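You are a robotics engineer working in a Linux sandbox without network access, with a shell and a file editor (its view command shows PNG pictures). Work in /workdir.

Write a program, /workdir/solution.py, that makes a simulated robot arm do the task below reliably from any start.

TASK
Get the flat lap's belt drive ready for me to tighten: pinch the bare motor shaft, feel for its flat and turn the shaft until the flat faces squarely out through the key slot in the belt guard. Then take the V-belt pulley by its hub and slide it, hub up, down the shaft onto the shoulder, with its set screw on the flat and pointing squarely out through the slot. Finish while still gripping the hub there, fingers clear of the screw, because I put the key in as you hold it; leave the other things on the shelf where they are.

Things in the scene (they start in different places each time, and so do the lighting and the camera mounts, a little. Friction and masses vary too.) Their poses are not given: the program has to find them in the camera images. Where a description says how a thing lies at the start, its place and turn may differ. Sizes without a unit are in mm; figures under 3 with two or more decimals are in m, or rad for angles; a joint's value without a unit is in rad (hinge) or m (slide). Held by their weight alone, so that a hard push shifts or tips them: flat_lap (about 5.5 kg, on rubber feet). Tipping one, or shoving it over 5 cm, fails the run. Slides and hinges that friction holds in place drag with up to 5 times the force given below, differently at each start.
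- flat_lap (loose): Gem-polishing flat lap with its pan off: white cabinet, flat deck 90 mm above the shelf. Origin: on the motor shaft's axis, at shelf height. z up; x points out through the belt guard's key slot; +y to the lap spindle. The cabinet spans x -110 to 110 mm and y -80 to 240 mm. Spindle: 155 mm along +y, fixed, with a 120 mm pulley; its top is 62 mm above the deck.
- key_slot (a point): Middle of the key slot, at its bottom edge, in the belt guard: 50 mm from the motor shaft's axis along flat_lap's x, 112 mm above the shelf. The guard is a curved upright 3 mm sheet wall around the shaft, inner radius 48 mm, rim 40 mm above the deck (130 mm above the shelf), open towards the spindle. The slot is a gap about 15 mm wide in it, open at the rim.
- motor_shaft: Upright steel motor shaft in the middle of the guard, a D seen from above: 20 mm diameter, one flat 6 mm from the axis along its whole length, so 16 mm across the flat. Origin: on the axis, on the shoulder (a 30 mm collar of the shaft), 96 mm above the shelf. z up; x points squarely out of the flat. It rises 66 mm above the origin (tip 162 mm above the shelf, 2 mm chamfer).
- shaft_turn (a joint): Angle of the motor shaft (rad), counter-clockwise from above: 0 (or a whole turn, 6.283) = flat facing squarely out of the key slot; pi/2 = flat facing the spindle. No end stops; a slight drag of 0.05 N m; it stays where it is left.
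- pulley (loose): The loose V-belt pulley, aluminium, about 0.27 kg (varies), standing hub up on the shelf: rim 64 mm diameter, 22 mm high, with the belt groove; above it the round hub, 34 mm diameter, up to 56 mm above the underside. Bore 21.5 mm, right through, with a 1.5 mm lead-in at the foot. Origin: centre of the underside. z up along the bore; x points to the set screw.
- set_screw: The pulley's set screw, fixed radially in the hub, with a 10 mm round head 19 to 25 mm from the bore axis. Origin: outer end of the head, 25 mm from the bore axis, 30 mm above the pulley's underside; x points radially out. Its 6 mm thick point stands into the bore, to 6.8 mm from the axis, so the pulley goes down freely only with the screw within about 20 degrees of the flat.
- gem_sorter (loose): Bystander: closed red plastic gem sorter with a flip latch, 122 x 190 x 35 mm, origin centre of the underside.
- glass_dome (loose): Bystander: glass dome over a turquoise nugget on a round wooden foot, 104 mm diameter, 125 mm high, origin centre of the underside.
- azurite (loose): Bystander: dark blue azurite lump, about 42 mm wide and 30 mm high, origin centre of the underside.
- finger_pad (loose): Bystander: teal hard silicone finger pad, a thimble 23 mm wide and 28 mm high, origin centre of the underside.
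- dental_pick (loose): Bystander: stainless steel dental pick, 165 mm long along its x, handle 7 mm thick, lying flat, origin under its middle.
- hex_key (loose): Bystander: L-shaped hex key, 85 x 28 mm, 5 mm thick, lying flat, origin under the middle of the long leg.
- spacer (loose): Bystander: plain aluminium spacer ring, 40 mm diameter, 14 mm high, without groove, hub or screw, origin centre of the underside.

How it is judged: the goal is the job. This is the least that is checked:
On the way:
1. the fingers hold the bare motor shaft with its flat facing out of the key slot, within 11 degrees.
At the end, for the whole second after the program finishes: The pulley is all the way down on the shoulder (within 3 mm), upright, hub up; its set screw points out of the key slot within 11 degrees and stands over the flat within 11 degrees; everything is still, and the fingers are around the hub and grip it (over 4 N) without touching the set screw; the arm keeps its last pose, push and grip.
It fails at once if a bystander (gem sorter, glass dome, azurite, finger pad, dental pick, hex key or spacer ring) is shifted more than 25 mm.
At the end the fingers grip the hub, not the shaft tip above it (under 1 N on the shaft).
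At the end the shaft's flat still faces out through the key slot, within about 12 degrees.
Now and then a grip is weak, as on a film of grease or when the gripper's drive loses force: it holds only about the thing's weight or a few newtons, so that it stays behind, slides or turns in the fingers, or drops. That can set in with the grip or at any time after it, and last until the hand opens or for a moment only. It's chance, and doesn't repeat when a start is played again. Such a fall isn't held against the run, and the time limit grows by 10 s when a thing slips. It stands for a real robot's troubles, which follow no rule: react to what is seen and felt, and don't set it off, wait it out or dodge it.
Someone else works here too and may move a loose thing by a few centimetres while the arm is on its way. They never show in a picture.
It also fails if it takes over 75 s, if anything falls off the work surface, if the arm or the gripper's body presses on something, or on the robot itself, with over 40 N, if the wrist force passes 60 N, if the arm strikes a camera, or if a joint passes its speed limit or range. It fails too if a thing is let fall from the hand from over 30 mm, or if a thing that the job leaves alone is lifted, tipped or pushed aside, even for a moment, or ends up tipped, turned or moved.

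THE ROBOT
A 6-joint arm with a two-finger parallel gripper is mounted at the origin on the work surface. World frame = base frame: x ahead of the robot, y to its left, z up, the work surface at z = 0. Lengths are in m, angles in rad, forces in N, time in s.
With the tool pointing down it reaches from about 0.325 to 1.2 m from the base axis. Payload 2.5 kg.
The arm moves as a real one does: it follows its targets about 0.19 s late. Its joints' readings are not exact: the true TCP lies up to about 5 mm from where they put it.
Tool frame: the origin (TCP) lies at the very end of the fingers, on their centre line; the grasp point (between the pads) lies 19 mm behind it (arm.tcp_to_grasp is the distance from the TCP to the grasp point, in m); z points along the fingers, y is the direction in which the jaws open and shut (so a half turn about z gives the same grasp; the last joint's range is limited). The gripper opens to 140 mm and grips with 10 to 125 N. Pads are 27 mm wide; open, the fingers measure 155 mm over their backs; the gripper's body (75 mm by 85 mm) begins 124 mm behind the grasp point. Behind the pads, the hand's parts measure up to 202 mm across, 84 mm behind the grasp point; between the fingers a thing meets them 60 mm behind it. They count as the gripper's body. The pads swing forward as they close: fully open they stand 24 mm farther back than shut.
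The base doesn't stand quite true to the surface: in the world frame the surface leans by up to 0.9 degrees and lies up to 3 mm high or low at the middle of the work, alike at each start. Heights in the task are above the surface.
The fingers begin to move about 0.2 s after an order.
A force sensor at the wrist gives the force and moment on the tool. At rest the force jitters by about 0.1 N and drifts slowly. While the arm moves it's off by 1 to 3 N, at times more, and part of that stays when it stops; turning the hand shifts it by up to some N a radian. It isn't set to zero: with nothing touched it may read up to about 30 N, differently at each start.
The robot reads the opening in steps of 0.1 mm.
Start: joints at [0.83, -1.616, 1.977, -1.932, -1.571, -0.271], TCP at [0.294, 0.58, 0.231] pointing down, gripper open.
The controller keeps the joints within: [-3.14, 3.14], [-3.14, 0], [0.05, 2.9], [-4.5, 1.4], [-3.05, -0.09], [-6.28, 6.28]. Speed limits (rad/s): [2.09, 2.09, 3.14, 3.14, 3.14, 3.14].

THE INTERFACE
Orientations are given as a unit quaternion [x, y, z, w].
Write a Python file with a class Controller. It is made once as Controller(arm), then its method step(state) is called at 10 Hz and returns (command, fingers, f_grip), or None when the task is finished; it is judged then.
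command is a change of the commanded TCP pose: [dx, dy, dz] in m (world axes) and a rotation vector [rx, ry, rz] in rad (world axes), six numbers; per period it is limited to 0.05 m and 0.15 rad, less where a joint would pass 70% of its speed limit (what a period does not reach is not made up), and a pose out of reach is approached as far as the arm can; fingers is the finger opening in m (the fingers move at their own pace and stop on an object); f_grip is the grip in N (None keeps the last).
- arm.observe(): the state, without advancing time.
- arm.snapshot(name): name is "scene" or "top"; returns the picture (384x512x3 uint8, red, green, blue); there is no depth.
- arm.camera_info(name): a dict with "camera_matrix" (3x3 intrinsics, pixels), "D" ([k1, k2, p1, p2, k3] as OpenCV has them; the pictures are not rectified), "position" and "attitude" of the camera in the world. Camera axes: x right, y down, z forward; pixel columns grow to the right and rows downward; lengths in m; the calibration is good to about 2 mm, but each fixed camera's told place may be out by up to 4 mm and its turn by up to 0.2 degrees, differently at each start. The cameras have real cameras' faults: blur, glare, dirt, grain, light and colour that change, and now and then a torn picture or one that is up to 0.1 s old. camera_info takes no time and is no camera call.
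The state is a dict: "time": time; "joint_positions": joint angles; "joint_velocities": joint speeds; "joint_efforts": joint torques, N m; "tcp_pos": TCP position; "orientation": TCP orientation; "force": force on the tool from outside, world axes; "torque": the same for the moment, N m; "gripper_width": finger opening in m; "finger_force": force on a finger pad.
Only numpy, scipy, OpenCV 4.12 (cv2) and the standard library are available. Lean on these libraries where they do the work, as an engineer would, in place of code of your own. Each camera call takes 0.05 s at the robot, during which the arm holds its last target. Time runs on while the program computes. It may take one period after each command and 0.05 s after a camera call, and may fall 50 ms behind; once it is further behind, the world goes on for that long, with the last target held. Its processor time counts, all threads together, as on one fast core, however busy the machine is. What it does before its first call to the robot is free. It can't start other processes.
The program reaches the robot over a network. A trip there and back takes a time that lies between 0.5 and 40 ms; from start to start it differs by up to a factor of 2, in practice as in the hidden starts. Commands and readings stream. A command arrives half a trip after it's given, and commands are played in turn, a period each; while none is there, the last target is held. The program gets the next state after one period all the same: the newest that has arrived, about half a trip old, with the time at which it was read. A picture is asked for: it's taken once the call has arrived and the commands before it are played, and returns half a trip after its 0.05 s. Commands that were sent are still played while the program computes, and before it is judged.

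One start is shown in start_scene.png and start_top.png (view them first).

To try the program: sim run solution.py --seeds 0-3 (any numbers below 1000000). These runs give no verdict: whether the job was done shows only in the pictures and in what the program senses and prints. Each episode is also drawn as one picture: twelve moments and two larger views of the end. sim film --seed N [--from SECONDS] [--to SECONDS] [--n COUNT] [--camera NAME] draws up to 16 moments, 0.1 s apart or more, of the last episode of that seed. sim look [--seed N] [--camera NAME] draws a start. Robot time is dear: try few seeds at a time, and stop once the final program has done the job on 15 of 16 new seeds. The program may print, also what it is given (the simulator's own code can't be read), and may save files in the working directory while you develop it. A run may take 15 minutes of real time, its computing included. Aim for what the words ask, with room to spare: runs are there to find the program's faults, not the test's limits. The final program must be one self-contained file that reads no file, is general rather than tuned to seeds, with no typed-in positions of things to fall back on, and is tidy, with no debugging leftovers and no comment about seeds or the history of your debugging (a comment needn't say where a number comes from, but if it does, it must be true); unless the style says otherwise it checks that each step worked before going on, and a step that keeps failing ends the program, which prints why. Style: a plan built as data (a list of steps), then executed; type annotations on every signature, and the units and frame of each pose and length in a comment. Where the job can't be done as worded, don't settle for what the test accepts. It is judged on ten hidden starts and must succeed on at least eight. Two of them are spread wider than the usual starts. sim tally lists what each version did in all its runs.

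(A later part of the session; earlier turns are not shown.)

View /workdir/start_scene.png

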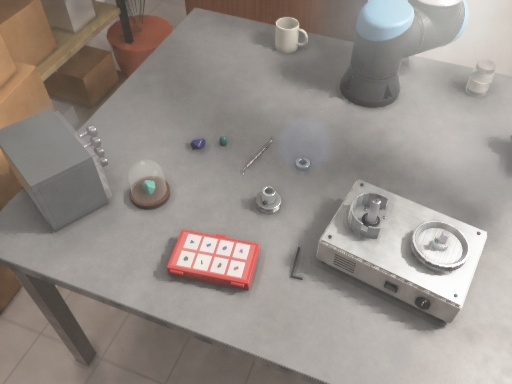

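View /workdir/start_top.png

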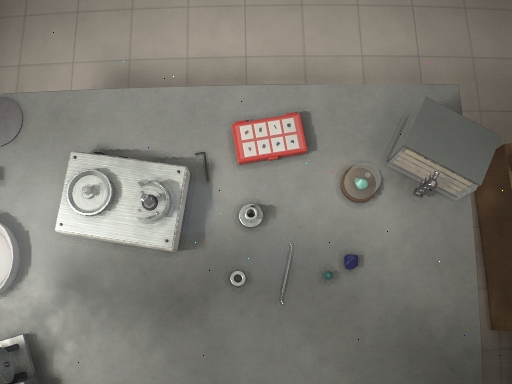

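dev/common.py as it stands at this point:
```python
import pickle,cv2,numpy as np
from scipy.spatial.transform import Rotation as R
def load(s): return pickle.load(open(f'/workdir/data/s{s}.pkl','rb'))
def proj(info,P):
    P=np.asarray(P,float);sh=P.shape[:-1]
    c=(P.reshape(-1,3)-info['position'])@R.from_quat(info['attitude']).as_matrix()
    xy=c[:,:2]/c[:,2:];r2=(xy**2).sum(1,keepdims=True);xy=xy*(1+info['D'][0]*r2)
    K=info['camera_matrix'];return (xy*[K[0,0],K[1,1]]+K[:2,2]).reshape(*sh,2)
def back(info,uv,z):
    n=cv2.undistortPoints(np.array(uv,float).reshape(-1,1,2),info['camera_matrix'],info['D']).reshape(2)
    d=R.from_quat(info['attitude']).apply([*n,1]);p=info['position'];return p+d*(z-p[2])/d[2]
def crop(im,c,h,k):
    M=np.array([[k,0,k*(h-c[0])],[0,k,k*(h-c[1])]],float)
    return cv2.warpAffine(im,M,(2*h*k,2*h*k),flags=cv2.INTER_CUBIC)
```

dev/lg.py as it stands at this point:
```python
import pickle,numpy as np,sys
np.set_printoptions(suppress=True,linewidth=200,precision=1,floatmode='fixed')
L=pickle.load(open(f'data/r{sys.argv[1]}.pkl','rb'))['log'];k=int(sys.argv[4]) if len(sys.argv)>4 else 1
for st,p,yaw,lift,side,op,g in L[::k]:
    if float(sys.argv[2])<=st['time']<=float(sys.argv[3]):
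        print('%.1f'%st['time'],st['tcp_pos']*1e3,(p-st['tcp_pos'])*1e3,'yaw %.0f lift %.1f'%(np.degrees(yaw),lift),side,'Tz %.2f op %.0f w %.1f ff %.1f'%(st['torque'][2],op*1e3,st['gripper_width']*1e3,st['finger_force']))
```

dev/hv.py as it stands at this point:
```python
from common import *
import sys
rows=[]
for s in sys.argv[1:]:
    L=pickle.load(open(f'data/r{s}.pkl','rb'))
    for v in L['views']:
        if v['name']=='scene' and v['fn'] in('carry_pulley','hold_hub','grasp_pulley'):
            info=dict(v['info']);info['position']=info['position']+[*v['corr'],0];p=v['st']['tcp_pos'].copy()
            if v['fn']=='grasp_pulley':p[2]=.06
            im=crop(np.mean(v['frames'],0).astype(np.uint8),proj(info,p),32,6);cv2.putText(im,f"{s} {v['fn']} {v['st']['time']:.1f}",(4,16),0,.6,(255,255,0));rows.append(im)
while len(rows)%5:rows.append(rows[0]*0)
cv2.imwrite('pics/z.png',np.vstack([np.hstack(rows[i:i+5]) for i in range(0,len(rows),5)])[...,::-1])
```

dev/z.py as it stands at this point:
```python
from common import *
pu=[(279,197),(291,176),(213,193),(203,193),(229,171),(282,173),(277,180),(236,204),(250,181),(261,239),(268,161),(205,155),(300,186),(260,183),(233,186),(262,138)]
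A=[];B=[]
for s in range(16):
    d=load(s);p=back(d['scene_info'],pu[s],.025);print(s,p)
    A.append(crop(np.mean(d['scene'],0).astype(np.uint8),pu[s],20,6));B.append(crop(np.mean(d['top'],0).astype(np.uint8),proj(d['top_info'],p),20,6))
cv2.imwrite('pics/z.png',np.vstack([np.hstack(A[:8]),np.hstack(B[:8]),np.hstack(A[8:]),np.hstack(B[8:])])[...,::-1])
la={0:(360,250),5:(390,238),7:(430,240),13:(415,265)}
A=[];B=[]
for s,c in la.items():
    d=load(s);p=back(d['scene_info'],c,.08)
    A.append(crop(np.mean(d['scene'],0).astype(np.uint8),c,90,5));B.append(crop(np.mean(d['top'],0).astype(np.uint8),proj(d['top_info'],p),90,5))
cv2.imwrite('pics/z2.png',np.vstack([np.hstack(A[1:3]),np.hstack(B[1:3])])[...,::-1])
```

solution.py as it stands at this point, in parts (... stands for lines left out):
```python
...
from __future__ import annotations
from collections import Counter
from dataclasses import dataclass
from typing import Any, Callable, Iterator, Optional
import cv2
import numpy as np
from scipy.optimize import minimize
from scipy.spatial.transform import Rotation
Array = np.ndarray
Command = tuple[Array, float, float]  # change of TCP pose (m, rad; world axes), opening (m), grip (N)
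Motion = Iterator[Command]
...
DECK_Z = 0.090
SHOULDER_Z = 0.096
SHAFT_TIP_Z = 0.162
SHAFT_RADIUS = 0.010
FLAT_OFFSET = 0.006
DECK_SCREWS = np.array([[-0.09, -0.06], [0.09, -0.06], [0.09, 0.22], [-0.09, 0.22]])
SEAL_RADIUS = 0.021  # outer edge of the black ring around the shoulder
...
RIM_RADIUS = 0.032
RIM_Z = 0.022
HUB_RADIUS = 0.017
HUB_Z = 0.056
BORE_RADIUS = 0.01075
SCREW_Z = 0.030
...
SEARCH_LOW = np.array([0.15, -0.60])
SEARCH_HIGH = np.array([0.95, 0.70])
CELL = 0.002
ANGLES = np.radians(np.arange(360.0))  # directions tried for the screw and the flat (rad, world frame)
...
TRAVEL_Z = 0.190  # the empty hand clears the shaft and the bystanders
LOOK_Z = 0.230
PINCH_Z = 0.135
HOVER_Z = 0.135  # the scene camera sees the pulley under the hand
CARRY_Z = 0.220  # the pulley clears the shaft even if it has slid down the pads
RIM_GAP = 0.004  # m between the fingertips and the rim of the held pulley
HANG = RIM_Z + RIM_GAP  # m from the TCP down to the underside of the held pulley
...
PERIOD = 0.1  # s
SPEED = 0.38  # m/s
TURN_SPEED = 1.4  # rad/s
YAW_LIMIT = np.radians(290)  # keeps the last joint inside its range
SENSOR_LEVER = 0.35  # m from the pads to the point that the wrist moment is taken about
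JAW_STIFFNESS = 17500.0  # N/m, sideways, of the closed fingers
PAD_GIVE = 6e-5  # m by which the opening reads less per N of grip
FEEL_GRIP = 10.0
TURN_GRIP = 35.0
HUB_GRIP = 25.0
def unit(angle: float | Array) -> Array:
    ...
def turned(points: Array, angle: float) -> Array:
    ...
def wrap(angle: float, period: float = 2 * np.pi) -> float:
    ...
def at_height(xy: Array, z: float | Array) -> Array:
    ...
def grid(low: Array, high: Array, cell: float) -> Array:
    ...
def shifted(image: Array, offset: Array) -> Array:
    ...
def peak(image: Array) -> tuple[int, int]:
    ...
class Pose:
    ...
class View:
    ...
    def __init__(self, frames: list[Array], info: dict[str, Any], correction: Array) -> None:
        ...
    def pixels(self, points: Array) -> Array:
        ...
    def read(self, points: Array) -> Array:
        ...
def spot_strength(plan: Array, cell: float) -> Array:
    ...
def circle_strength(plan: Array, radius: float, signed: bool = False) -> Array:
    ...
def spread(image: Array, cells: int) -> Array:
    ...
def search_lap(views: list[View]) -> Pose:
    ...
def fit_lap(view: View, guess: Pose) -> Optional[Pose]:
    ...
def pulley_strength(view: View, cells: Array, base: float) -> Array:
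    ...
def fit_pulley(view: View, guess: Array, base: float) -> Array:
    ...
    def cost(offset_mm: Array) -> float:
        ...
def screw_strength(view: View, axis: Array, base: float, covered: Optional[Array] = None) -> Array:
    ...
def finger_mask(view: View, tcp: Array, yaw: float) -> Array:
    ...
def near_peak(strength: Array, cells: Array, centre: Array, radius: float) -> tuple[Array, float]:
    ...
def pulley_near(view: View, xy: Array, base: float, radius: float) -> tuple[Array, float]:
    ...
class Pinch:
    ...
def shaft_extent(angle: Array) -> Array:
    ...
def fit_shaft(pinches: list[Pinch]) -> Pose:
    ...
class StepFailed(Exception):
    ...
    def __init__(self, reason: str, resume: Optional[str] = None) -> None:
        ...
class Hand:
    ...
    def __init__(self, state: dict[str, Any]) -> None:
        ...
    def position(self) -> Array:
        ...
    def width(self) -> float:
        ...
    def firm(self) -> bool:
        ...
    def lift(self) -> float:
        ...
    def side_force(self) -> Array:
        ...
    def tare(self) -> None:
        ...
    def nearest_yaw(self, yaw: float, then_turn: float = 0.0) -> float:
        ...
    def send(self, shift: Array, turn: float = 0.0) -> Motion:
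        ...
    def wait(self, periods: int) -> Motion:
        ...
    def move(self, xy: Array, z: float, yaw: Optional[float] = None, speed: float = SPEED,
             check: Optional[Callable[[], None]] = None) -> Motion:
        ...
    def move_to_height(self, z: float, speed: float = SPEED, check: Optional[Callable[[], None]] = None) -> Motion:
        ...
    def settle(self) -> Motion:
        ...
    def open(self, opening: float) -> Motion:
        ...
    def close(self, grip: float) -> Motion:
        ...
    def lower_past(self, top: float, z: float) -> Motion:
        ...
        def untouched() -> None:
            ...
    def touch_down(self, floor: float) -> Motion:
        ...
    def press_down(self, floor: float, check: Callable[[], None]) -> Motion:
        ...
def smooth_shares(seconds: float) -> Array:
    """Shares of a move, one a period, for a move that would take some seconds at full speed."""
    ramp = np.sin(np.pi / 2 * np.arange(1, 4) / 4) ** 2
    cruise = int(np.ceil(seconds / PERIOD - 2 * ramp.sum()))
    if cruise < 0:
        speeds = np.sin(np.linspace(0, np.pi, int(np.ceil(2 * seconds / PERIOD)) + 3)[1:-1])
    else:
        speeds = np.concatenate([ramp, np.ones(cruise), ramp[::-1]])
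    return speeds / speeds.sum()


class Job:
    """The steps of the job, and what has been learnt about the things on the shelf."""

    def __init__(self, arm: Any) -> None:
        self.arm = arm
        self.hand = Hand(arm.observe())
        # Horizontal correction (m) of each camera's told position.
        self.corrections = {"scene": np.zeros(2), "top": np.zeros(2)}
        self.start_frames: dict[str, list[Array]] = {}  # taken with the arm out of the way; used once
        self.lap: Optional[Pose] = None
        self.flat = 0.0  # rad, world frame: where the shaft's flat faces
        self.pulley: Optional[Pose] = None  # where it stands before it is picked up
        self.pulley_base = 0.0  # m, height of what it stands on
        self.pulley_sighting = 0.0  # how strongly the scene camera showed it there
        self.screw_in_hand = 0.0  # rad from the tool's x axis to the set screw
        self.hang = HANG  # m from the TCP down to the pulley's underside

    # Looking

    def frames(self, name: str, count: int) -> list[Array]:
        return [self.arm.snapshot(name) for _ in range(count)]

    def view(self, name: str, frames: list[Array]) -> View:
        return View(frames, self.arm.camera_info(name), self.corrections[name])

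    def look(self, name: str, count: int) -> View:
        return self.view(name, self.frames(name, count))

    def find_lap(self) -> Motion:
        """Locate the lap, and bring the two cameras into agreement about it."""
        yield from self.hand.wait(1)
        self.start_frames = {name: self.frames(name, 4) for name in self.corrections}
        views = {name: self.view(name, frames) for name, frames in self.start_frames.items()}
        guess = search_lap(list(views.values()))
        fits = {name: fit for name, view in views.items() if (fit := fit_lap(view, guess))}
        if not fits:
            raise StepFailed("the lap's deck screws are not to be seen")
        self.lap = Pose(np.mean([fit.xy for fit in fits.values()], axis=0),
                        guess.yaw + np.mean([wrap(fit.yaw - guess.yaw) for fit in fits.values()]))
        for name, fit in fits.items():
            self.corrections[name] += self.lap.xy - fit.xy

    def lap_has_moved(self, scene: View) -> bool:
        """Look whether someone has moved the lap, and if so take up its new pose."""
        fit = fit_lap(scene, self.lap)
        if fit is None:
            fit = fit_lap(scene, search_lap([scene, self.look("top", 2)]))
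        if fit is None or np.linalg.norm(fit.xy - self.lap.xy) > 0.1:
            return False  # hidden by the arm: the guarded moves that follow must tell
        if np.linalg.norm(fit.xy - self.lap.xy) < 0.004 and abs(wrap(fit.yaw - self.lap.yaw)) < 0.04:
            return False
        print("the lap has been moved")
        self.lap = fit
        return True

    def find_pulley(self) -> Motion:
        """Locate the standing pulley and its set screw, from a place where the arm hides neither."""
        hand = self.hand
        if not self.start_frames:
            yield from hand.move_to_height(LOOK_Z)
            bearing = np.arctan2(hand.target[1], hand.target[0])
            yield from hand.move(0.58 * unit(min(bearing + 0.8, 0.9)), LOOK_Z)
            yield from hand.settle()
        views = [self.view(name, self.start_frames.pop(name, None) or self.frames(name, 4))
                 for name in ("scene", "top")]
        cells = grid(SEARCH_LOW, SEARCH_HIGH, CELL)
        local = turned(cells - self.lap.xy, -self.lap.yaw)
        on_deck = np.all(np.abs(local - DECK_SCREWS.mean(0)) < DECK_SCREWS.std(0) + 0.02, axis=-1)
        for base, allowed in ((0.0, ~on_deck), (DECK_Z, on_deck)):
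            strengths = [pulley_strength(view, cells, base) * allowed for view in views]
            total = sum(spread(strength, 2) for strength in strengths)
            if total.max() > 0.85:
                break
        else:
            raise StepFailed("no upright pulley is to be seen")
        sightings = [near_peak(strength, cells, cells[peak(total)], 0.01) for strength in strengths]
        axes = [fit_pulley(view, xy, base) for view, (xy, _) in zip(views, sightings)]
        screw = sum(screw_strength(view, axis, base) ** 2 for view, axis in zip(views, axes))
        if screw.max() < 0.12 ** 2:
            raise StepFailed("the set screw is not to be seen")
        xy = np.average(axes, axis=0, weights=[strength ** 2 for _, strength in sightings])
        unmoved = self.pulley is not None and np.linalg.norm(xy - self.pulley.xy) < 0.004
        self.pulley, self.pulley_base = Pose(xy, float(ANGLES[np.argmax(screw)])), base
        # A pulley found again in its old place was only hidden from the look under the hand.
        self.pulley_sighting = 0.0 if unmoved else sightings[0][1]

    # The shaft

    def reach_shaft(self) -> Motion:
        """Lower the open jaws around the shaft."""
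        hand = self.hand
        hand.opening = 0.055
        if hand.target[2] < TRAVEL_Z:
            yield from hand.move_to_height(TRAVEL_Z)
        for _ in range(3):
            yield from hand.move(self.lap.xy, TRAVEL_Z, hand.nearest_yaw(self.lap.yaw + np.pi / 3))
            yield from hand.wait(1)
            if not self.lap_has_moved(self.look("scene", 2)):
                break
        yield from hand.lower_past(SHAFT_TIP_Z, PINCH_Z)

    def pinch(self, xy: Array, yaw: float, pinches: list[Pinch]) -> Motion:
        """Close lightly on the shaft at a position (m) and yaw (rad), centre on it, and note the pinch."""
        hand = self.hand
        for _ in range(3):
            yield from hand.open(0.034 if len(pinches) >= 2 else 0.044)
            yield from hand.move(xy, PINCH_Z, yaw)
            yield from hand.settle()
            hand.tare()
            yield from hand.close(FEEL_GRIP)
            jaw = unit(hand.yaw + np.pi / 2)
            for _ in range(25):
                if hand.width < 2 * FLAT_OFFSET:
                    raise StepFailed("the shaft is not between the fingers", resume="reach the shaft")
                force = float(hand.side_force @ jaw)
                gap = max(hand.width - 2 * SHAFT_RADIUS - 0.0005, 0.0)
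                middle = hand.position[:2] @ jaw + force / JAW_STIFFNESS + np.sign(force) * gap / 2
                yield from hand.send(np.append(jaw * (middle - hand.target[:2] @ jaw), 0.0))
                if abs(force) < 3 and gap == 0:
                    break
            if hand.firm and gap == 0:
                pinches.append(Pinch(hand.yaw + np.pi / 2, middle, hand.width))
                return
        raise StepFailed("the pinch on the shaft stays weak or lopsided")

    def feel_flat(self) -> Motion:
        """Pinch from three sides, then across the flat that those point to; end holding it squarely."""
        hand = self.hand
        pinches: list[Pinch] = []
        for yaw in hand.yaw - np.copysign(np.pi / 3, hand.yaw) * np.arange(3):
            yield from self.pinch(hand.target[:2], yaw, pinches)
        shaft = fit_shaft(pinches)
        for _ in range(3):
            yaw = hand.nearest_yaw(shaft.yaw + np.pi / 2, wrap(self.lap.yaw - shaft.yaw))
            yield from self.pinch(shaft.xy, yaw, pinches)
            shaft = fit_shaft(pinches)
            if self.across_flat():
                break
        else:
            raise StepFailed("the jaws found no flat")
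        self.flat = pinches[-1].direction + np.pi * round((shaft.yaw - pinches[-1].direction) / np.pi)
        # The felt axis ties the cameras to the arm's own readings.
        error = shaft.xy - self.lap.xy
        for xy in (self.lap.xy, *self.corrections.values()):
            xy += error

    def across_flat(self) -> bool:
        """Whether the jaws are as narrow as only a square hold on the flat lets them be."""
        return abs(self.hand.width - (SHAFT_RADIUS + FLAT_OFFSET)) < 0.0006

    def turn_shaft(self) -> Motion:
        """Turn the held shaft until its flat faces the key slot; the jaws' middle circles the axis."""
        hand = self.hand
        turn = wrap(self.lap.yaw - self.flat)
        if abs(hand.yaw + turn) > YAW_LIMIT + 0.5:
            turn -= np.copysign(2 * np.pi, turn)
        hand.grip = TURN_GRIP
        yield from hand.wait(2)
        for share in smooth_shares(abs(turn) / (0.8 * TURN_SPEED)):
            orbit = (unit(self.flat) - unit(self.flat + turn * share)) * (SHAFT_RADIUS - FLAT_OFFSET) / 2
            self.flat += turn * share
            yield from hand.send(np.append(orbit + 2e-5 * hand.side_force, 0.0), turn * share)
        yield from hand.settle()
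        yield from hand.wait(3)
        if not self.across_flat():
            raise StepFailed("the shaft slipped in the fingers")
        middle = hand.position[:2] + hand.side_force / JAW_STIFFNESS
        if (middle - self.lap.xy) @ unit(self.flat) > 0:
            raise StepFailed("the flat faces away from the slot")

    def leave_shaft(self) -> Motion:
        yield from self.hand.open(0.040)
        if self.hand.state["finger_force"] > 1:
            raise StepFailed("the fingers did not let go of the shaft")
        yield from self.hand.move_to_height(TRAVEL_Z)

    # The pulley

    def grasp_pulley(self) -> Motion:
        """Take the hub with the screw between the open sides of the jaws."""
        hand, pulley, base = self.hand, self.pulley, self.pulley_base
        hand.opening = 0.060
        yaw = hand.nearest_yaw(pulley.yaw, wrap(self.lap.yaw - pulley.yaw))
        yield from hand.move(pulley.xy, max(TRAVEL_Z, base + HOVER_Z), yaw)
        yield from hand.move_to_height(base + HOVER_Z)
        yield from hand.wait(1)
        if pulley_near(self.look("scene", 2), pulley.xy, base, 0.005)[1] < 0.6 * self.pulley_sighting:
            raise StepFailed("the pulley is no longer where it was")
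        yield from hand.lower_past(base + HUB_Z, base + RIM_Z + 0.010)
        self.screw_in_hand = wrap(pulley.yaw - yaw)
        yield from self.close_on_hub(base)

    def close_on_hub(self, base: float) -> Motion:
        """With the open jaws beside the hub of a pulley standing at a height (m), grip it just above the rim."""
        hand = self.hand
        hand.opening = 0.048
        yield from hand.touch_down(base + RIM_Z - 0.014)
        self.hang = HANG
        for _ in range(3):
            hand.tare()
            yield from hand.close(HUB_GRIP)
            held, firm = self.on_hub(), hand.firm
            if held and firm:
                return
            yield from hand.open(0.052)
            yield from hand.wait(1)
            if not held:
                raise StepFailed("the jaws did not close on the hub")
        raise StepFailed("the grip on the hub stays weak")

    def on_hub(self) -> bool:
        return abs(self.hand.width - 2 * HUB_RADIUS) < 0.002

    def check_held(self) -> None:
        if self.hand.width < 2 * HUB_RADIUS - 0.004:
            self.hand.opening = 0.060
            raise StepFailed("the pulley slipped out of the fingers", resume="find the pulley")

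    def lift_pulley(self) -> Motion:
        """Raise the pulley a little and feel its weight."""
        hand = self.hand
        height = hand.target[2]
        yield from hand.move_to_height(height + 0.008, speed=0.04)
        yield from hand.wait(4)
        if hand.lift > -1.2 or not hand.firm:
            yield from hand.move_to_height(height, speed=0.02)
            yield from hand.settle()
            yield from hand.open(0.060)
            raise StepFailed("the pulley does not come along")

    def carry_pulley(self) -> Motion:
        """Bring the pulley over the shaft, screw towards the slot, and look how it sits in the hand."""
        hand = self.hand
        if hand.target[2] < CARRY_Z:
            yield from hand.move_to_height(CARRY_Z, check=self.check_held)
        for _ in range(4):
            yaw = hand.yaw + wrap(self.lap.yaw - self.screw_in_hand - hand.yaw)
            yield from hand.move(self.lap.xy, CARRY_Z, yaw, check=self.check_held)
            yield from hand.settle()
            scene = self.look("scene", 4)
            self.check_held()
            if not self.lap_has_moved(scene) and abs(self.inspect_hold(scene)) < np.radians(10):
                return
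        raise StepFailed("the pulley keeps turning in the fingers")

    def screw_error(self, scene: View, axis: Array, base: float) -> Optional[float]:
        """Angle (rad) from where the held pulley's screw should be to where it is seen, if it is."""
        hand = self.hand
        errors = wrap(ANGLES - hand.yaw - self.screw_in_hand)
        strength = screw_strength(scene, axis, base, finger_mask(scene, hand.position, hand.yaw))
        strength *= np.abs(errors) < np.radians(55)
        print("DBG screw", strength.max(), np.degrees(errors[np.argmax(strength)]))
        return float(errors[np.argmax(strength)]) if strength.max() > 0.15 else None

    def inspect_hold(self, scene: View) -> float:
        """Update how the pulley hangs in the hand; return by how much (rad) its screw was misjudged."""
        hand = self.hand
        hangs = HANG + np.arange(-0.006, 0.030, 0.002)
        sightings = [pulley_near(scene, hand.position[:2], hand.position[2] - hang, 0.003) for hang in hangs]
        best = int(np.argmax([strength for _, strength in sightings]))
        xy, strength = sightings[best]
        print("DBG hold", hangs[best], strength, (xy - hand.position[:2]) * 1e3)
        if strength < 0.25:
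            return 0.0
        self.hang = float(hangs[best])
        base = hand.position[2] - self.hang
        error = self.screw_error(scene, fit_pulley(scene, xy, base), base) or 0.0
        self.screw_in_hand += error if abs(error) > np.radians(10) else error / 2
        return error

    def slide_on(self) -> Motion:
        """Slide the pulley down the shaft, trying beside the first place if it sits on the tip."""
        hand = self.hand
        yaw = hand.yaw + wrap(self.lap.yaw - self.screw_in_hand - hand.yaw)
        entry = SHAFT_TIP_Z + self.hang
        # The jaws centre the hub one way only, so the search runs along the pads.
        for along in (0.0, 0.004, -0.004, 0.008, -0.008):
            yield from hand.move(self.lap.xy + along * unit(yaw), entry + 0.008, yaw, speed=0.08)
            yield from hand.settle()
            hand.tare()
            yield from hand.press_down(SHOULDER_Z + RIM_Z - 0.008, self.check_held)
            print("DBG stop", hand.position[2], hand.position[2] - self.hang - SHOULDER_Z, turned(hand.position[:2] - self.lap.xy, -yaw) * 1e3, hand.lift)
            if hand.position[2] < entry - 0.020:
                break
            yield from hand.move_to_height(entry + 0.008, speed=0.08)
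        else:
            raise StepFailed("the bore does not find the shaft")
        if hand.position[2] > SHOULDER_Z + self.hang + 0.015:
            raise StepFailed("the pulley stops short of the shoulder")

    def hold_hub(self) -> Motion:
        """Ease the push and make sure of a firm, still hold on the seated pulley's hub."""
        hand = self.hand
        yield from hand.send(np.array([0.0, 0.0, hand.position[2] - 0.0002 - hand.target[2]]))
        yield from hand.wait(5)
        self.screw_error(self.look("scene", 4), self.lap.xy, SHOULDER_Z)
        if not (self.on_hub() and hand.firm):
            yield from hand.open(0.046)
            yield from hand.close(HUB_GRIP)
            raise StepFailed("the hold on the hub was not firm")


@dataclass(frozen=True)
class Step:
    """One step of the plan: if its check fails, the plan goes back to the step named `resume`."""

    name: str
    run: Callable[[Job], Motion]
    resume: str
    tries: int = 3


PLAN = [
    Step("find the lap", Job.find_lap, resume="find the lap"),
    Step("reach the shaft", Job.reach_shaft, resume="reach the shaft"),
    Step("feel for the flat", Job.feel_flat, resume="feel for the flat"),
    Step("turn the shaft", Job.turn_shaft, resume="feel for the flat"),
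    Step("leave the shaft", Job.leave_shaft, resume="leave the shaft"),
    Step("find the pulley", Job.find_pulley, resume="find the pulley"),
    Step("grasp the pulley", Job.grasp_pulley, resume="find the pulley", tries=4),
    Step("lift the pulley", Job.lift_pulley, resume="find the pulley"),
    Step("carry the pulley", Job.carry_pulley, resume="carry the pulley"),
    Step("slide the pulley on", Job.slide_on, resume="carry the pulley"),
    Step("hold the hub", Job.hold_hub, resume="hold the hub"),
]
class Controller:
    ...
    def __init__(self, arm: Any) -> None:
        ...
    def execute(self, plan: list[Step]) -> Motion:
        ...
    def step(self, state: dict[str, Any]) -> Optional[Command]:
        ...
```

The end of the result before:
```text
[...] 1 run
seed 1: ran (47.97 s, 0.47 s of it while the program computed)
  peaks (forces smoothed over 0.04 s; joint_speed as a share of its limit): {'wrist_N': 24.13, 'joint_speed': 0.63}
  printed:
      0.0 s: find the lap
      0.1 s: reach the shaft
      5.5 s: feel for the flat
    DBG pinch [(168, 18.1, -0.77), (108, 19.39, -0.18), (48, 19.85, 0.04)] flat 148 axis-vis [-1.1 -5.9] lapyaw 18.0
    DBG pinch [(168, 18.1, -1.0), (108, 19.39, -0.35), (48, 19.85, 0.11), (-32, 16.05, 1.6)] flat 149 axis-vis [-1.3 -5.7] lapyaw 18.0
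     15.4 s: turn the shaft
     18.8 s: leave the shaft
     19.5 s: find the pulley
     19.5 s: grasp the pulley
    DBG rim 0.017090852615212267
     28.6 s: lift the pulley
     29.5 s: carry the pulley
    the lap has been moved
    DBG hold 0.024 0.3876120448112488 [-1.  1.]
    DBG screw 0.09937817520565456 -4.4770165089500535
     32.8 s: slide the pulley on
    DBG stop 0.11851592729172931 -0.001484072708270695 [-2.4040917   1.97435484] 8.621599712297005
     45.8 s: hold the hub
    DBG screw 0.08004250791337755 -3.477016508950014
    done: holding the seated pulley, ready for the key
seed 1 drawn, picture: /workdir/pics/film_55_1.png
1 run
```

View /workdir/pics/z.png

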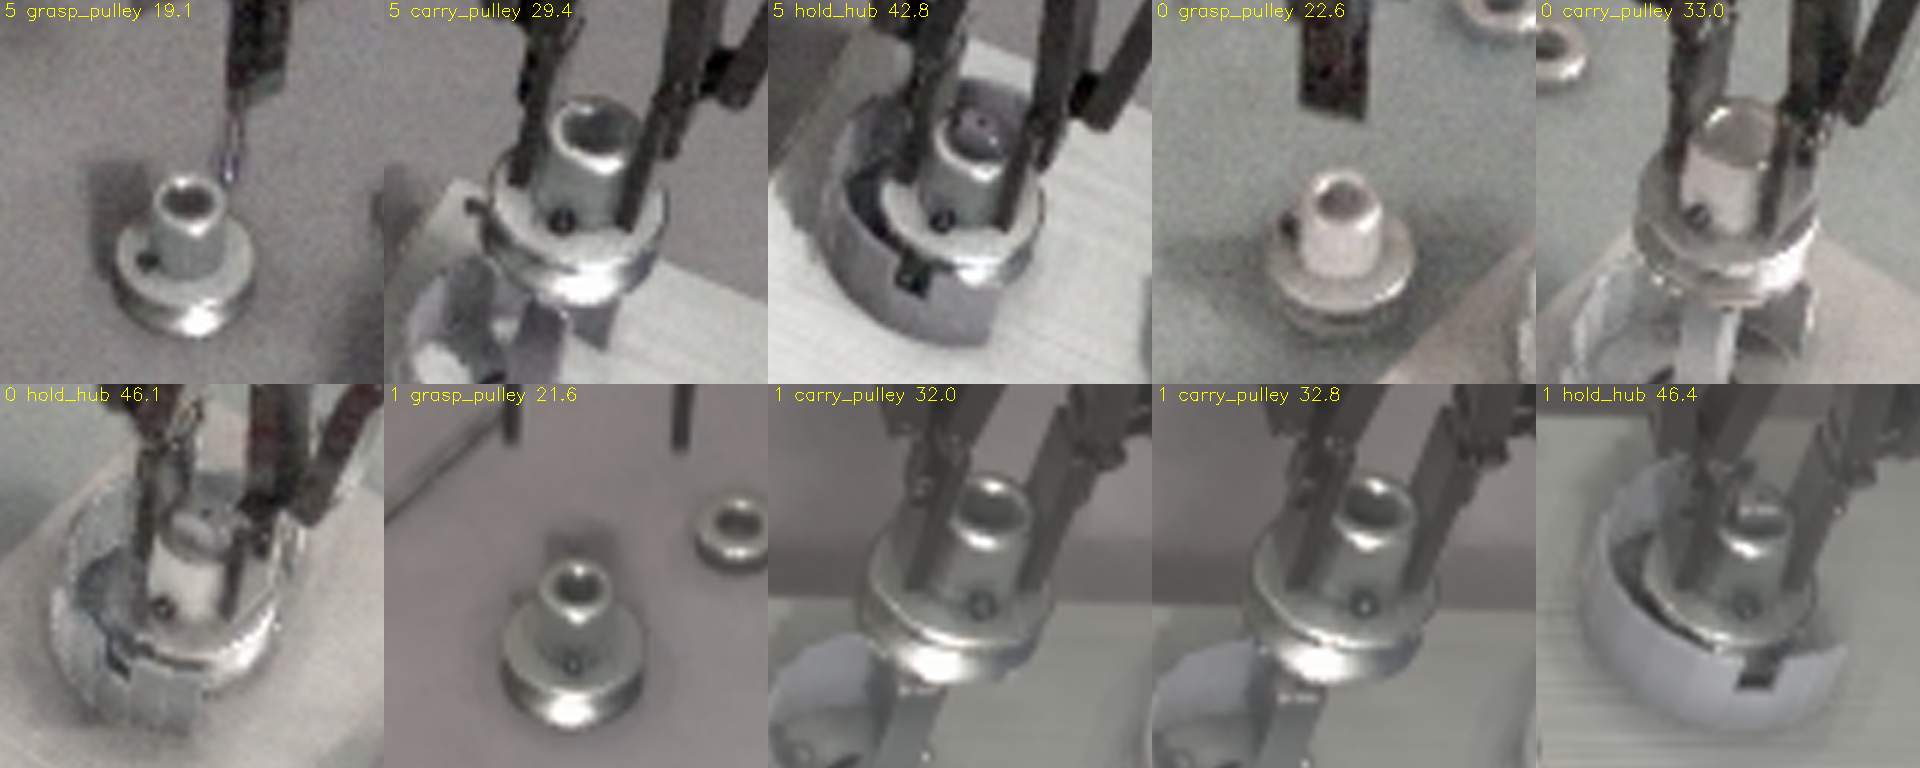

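```bash
cd /workdir; cat > dev/hv2.py <<'E'
from common import *
import sys;sys.path.insert(0,'/workdir')
import solution as S
from solution import *
rows=[]
for s in sys.argv[1:]:
    L=pickle.load(open(f'data/r{s}.pkl','rb'))
    for v in L['views']:
        V=View(v['frames'],v['info'],v['corr']);p=v['st']['tcp_pos']
        if v['name']=='scene' and v['lap']:
            f=fit_lap(V,Pose(*v['lap']));print(s,v['fn'],round(v['st']['time'],1),f and (((f.xy-v['lap'][0])*1e3).round(1),round(np.degrees(f.yaw-v['lap'][1]),2)))
        if v['name']=='scene' and v['fn'] in('carry_pulley','hold_hub'):
            if v['fn']=='hold_hub': ax,base=v['lap'][0],SHOULDER_Z
            else:
                hangs=HANG+np.arange(-.006,.03,.002);sg=[pulley_near(V,p[:2],p[2]-h,.003) for h in hangs];b=np.argmax([x[1] for x in sg]);base=p[2]-hangs[b];ax=fit_pulley(V,sg[b][0],base)
            m=finger_mask(V,p,v['yaw']);x=screw_strength(V,ax,base,m);c=V.pixels(np.array([*ax,base+.03]))
            im=np.mean(v['frames'],0);im[m>0,2]+=50;im=crop(im.clip(0,255).astype(np.uint8),c,24,8)
            def dr(pts,col):
                for q in (V.pixels(pts)-c+24)*8: cv2.circle(im,tuple(np.round(q).astype(int)),1,col,-1)
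            w=unit(np.linspace(0,6.28,30));dr(at_height(ax+w*.032,base+.022),(0,255,0));dr(at_height(ax+w*.01075,base+.056),(0,255,0));dr(at_height(ax+np.array([[.022],[.03],[.04]])*unit(v['lap'][1]),base+.03),(255,0,0))
            x=np.roll(x,180-int(round(np.degrees(v['lap'][1]))));cv2.polylines(im,[np.stack([np.arange(360)+12,380-x*200],1).astype(np.int32)],False,(255,255,0));cv2.line(im,(192,300),(192,384),(255,0,0))
            cv2.putText(im,f"{s} {v['fn']} {v['st']['time']:.1f} {np.argmax(x)-180} {x.max():.2f}",(4,16),0,.6,(255,255,0));rows.append(im)
while len(rows)%4:rows.append(rows[0]*0)
cv2.imwrite('pics/z.png',np.vstack([np.hstack(rows[i:i+4]) for i in range(0,len(rows),4)])[...,::-1])
E
python3 dev/hv2.py 5 0 1; python3 dev/lg.py 0 28 31;python3 dev/lg.py 0 33.5 46.5 3
```

View /workdir/pics/z.png

View /workdir/pics/film_55_1.png

```text
5 reach_shaft 2.7 (array([ 0. , -0.1]), np.float64(0.17))
5 execute 17.3 (array([-0.,  0.]), np.float64(0.18))
5 grasp_pulley 19.1 (array([-2. ,  1.3]), np.float64(-0.17))
5 carry_pulley 29.4 (array([-2. ,  1.1]), np.float64(-0.13))
5 hold_hub 42.8 (array([-2.1,  1.3]), np.float64(-0.19))
0 reach_shaft 2.9 (array([0.2, 0.1]), np.float64(0.09))
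0 execute 21.1 (array([-0., -0.]), np.float64(0.08))
0 grasp_pulley 22.6 (array([-2.3,  2.2]), np.float64(-0.36))
0 carry_pulley 33.0 (array([-2.2,  2.3]), np.float64(-0.36))
0 hold_hub 46.1 (array([-3. ,  2.7]), np.float64(-0.56))
1 reach_shaft 2.4 (array([ 0. , -0.1]), np.float64(0.02))
1 execute 19.5 (array([0., 0.]), np.float64(0.04))
1 grasp_pulley 21.6 (array([-4.5,  0.6]), np.float64(-0.58))
1 carry_pulley 32.0 (array([-4.5,  0.6]), np.float64(-0.57))
1 carry_pulley 32.8 (array([ 0., -0.]), np.float64(-0.0))
1 hold_hub 46.4 (array([-0.,  0.]), np.float64(0.0))
28.1 [563.6 -87.7  20.1] [-0.0 -0.0 -1.6] yaw 94 lift -0.5 [-0.0  0.0] Tz -0.07 op 48 w 48.0 ff 0.0
28.2 [563.6 -87.7  19.6] [ 0.0 -0.0 -1.6] yaw 94 lift -0.5 [0.0 0.1] Tz -0.06 op 48 w 48.0 ff 0.0
28.3 [563.6 -87.7  19.1] [-0.0 -0.0 -1.6] yaw 94 lift -0.9 [0.0 0.1] Tz -0.06 op 48 w 48.0 ff 0.0
28.4 [563.6 -87.7  18.5] [-0.0 -0.0 -1.6] yaw 94 lift -0.4 [0.0 0.0] Tz -0.06 op 48 w 48.0 ff 0.0
28.5 [563.6 -87.7  18.0] [-0.0 -0.0 -1.6] yaw 94 lift -0.6 [0.0 0.0] Tz -0.07 op 48 w 48.0 ff 0.0
28.6 [563.6 -87.7  17.4] [-0.0  0.0  4.0] yaw 94 lift 4.1 [-0.6  0.9] Tz -0.04 op 48 w 48.0 ff 2.4
28.7 [564.0 -87.8  17.4] [-0.4  0.2  4.1] yaw 94 lift 7.3 [-1.6  0.9] Tz -0.06 op 48 w 48.0 ff 4.1
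28.8 [563.6 -87.7  18.6] [ 0.0 -0.0  2.9] yaw 94 lift -0.6 [0.0 0.1] Tz -0.06 op 48 w 48.0 ff 0.0
28.9 [563.6 -87.7  20.3] [-0.0  0.0  1.1] yaw 94 lift -0.6 [0.0 0.1] Tz -0.07 op 48 w 48.0 ff 0.0
29.0 [563.6 -87.7  21.1] [-0.0  0.0  0.4] yaw 94 lift -0.4 [-0.0  0.0] Tz -0.07 op 48 w 48.0 ff 0.0
29.1 [563.6 -87.7  21.3] [-0.0  0.0  0.1] yaw 94 lift 0.0 [-0.0  0.0] Tz -0.06 op 0 w 48.0 ff 0.0
29.2 [563.6 -87.7  21.4] [-0.0  0.0  0.0] yaw 94 lift -0.2 [-0.0 -0.0] Tz -0.06 op 0 w 48.0 ff 0.0
29.3 [563.6 -87.7  21.4] [-0.0 -0.0  0.0] yaw 94 lift -0.1 [-0.0 -0.0] Tz -0.07 op 0 w 48.0 ff 0.0
29.4 [563.9 -87.8  21.7] [-0.3  0.1 -0.3] yaw 94 lift 3.0 [0.2 0.6] Tz -0.06 op 0 w 32.6 ff 24.4
29.5 [563.9 -87.8  21.7] [-0.3  0.1  0.8] yaw 94 lift 3.1 [0.6 0.1] Tz -0.06 op 0 w 32.6 ff 24.6
29.6 [563.9 -87.8  21.7] [-0.3  0.1  2.6] yaw 94 lift 1.3 [ 1.3 -0.1] Tz -0.06 op 0 w 32.6 ff 24.5
29.7 [563.5 -87.6  21.9] [ 0.0 -0.0  4.6] yaw 94 lift -4.2 [-0.1  0.0] Tz -0.07 op 0 w 32.6 ff 24.6
29.8 [563.3 -87.5  22.8] [ 0.3 -0.1  5.6] yaw 94 lift -3.7 [0.0 0.1] Tz -0.07 op 0 w 32.6 ff 24.6
29.9 [563.3 -87.5  24.5] [ 0.3 -0.1  5.0] yaw 94 lift -3.6 [0.0 0.0] Tz -0.06 op 0 w 32.6 ff 24.6
30.0 [563.3 -87.5  26.3] [ 0.3 -0.1  3.1] yaw 94 lift -3.4 [-0.0  0.1] Tz -0.06 op 0 w 32.6 ff 24.6
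30.1 [563.3 -87.5  27.9] [ 0.2 -0.1  1.6] yaw 94 lift -3.3 [0.0 0.0] Tz -0.06 op 0 w 32.6 ff 24.6
30.2 [563.4 -87.5  28.8] [ 0.2 -0.1  0.7] yaw 94 lift -3.2 [0.0 0.0] Tz -0.06 op 0 w 32.6 ff 24.6
30.3 [563.3 -87.5  29.1] [ 0.2 -0.1  0.4] yaw 94 lift -3.3 [0.0 0.0] Tz -0.07 op 0 w 32.6 ff 24.6
30.4 [563.3 -87.5  29.2] [ 0.3 -0.1  4.9] yaw 94 lift -3.3 [0.0 0.0] Tz -0.07 op 0 w 32.6 ff 24.6
30.5 [563.3 -87.5  29.3] [ 0.3 -0.2 20.7] yaw 94 lift -4.0 [0.0 0.0] Tz -0.06 op 0 w 32.6 ff 24.6
30.6 [563.1 -87.5  31.3] [ 0.4 -0.2 45.8] yaw 94 lift -4.7 [0.0 0.0] Tz -0.08 op 0 w 32.6 ff 24.6
30.7 [563.0 -87.4  39.3] [ 0.6 -0.3 69.6] yaw 94 lift -5.1 [-0.0  0.0] Tz -0.07 op 0 w 32.6 ff 24.6
30.8 [563.2 -87.5  56.4] [ 0.4 -0.2 84.2] yaw 94 lift -5.2 [0.0 0.0] Tz -0.07 op 0 w 32.6 ff 24.6
30.9 [563.7 -87.8  81.6] [-0.1  0.1 90.8] yaw 94 lift -4.0 [-0.0  0.0] Tz -0.06 op 0 w 32.6 ff 24.6
31.0 [564.2 -88.0 111.0] [-0.6  0.3 88.4] yaw 94 lift -3.0 [-0.0  0.0] Tz -0.06 op 0 w 32.6 ff 24.6
33.7 [625.7  57.9 209.0] [ 0.2 -0.0 -9.0] yaw 161 lift -3.9 [-0.6 -0.2] Tz -0.04 op 0 w 32.4 ff 27.7
34.0 [625.6  57.9 200.3] [ 0.3 -0.1 -0.3] yaw 161 lift -3.1 [-0.6 -0.2] Tz -0.03 op 0 w 32.4 ff 27.7
34.3 [625.7  57.9 198.9] [ 0.2 -0.0 -1.9] yaw 161 lift -0.1 [0.0 0.0] Tz -0.04 op 0 w 32.4 ff 27.7
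34.6 [625.7  57.9 196.6] [ 0.3 -0.0 -1.9] yaw 161 lift 0.3 [0.0 0.0] Tz -0.04 op 0 w 32.4 ff 27.7
34.9 [625.7  57.9 194.3] [ 0.3 -0.1 -1.9] yaw 161 lift -0.2 [0.1 0.0] Tz -0.04 op 0 w 32.4 ff 27.7
35.2 [625.7  57.9 192.1] [ 0.3 -0.1 -1.9] yaw 161 lift 0.1 [0.0 0.0] Tz -0.03 op 0 w 32.4 ff 27.7
35.5 [625.7  57.9 189.8] [ 0.3 -0.1 -1.9] yaw 161 lift -0.0 [ 0.0 -0.0] Tz -0.05 op 0 w 32.4 ff 27.7
35.8 [625.7  57.9 187.5] [ 0.3 -0.1 -1.9] yaw 161 lift -0.0 [-0.0  0.0] Tz -0.04 op 0 w 32.4 ff 27.7
36.1 [625.7  57.9 185.3] [ 0.2 -0.1 -1.8] yaw 161 lift 3.1 [-1.9  0.8] Tz -0.04 op 0 w 32.4 ff 27.9
36.4 [625.6  58.0 183.9] [-0.4  0.0 -0.6] yaw 161 lift 8.7 [-5.7  1.9] Tz -0.04 op 0 w 32.4 ff 28.4
36.7 [624.6  58.3 182.8] [ 0.0 -0.0 -1.9] yaw 161 lift 0.7 [-3.1  1.5] Tz -0.05 op 0 w 32.4 ff 27.8
37.0 [624.2  58.4 180.3] [ 0.2 -0.1 -1.9] yaw 161 lift 0.2 [-1.7  0.8] Tz -0.04 op 0 w 32.4 ff 27.8
37.3 [624.1  58.4 178.0] [ 0.3 -0.1 -1.9] yaw 161 lift 0.5 [-1.0  0.4] Tz -0.04 op 0 w 32.4 ff 27.7
37.6 [624.0  58.4 175.7] [ 0.3 -0.1 -1.9] yaw 161 lift 0.2 [-0.8  0.3] Tz -0.03 op 0 w 32.4 ff 27.7
37.9 [623.9  58.4 173.4] [ 0.3 -0.1 -1.9] yaw 161 lift 0.6 [-0.7  0.3] Tz -0.04 op 0 w 32.4 ff 27.7
38.2 [623.9  58.4 171.1] [ 0.3 -0.1 -1.9] yaw 161 lift 0.5 [-0.7  0.3] Tz -0.02 op 0 w 32.4 ff 27.7
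38.5 [623.9  58.4 168.7] [ 0.3 -0.1 -1.9] yaw 161 lift 0.2 [-0.7  0.3] Tz -0.04 op 0 w 32.4 ff 27.7
38.8 [623.8  58.4 166.4] [ 0.3 -0.1 -1.9] yaw 161 lift 0.0 [-0.7  0.3] Tz -0.04 op 0 w 32.4 ff 27.7
39.1 [623.8  58.4 164.1] [ 0.3 -0.1 -1.9] yaw 161 lift 0.2 [-0.7  0.4] Tz -0.04 op 0 w 32.4 ff 27.7
39.4 [623.8  58.4 161.8] [ 0.3 -0.1 -1.9] yaw 161 lift 0.3 [-0.7  0.3] Tz -0.05 op 0 w 32.4 ff 27.7
39.7 [623.7  58.4 159.5] [ 0.3 -0.1 -1.9] yaw 161 lift 0.3 [-0.7  0.3] Tz -0.05 op 0 w 32.4 ff 27.7
40.0 [623.7  58.4 157.2] [ 0.3 -0.1 -1.9] yaw 161 lift 0.0 [-0.7  0.4] Tz -0.03 op 0 w 32.4 ff 27.7
40.3 [623.7  58.4 154.9] [ 0.3 -0.1 -1.9] yaw 161 lift 0.1 [-0.7  0.3] Tz -0.03 op 0 w 32.4 ff 27.7
40.6 [623.6  58.4 152.6] [ 0.3 -0.1 -1.9] yaw 161 lift 0.4 [-0.7  0.4] Tz -0.05 op 0 w 32.4 ff 27.7
40.9 [623.6  58.4 150.3] [ 0.3 -0.1 -1.9] yaw 161 lift 0.4 [-0.7  0.3] Tz -0.05 op 0 w 32.4 ff 27.7
41.2 [623.6  58.4 148.0] [ 0.3 -0.1 -1.9] yaw 161 lift 0.1 [-0.7  0.3] Tz -0.04 op 0 w 32.4 ff 27.7
41.5 [623.6  58.4 145.7] [ 0.3 -0.1 -1.9] yaw 161 lift 0.2 [-0.7  0.3] Tz -0.04 op 0 w 32.4 ff 27.7
41.8 [623.5  58.4 143.4] [ 0.3 -0.1 -1.9] yaw 161 lift -0.0 [-0.7  0.3] Tz -0.04 op 0 w 32.4 ff 27.7
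42.1 [623.5  58.4 141.2] [ 0.3 -0.1 -1.9] yaw 161 lift -0.2 [-0.6  0.3] Tz -0.04 op 0 w 32.4 ff 27.7
42.4 [623.5  58.4 138.9] [ 0.3 -0.1 -1.9] yaw 161 lift 0.4 [-0.7  0.3] Tz -0.04 op 0 w 32.4 ff 27.7
42.7 [623.5  58.4 136.6] [ 0.3 -0.1 -1.9] yaw 161 lift 0.1 [-0.7  0.3] Tz -0.04 op 0 w 32.4 ff 27.7
43.0 [623.4  58.4 134.3] [ 0.3 -0.1 -1.9] yaw 161 lift 0.2 [-0.7  0.3] Tz -0.04 op 0 w 32.4 ff 27.7
43.3 [623.4  58.4 132.0] [ 0.3 -0.1 -1.9] yaw 161 lift 0.2 [-0.7  0.3] Tz -0.04 op 0 w 32.4 ff 27.7
43.6 [623.4  58.4 129.7] [ 0.3 -0.1 -1.9] yaw 161 lift 0.3 [-0.7  0.3] Tz -0.04 op 0 w 32.4 ff 27.7
43.9 [623.4  58.4 127.4] [ 0.3 -0.1 -1.9] yaw 161 lift 0.0 [-0.5  0.3] Tz -0.04 op 0 w 32.4 ff 27.7
44.2 [623.3  58.4 125.1] [ 0.3 -0.1 -1.9] yaw 161 lift 0.0 [-0.5  0.2] Tz -0.04 op 0 w 32.4 ff 27.7
44.5 [623.3  58.4 122.9] [ 0.3 -0.1 -1.9] yaw 161 lift -0.2 [-0.5  0.2] Tz -0.04 op 0 w 32.4 ff 27.7
44.8 [623.7  58.3 121.4] [-0.9  0.1 -0.6] yaw 161 lift 22.5 [-11.9   1.8] Tz -0.04 op 0 w 32.4 ff 29.6
45.1 [623.3  58.4 121.5] [-1.2  0.1 -0.6] yaw 161 lift 11.5 [-0.9  1.0] Tz -0.04 op 0 w 32.4 ff 28.7
45.4 [622.9  58.4 121.6] [-0.5  0.1 -0.6] yaw 161 lift 7.9 [2.2 0.3] Tz -0.04 op 0 w 32.4 ff 28.4
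45.7 [622.9  58.5 121.6] [-0.5  0.1 -0.3] yaw 161 lift 6.1 [1.8 0.2] Tz -0.05 op 0 w 32.4 ff 28.3
46.0 [622.7  58.5 121.7] [-0.4  0.0 -0.3] yaw 161 lift 5.1 [1.5 0.1] Tz -0.05 op 0 w 32.4 ff 28.2
```

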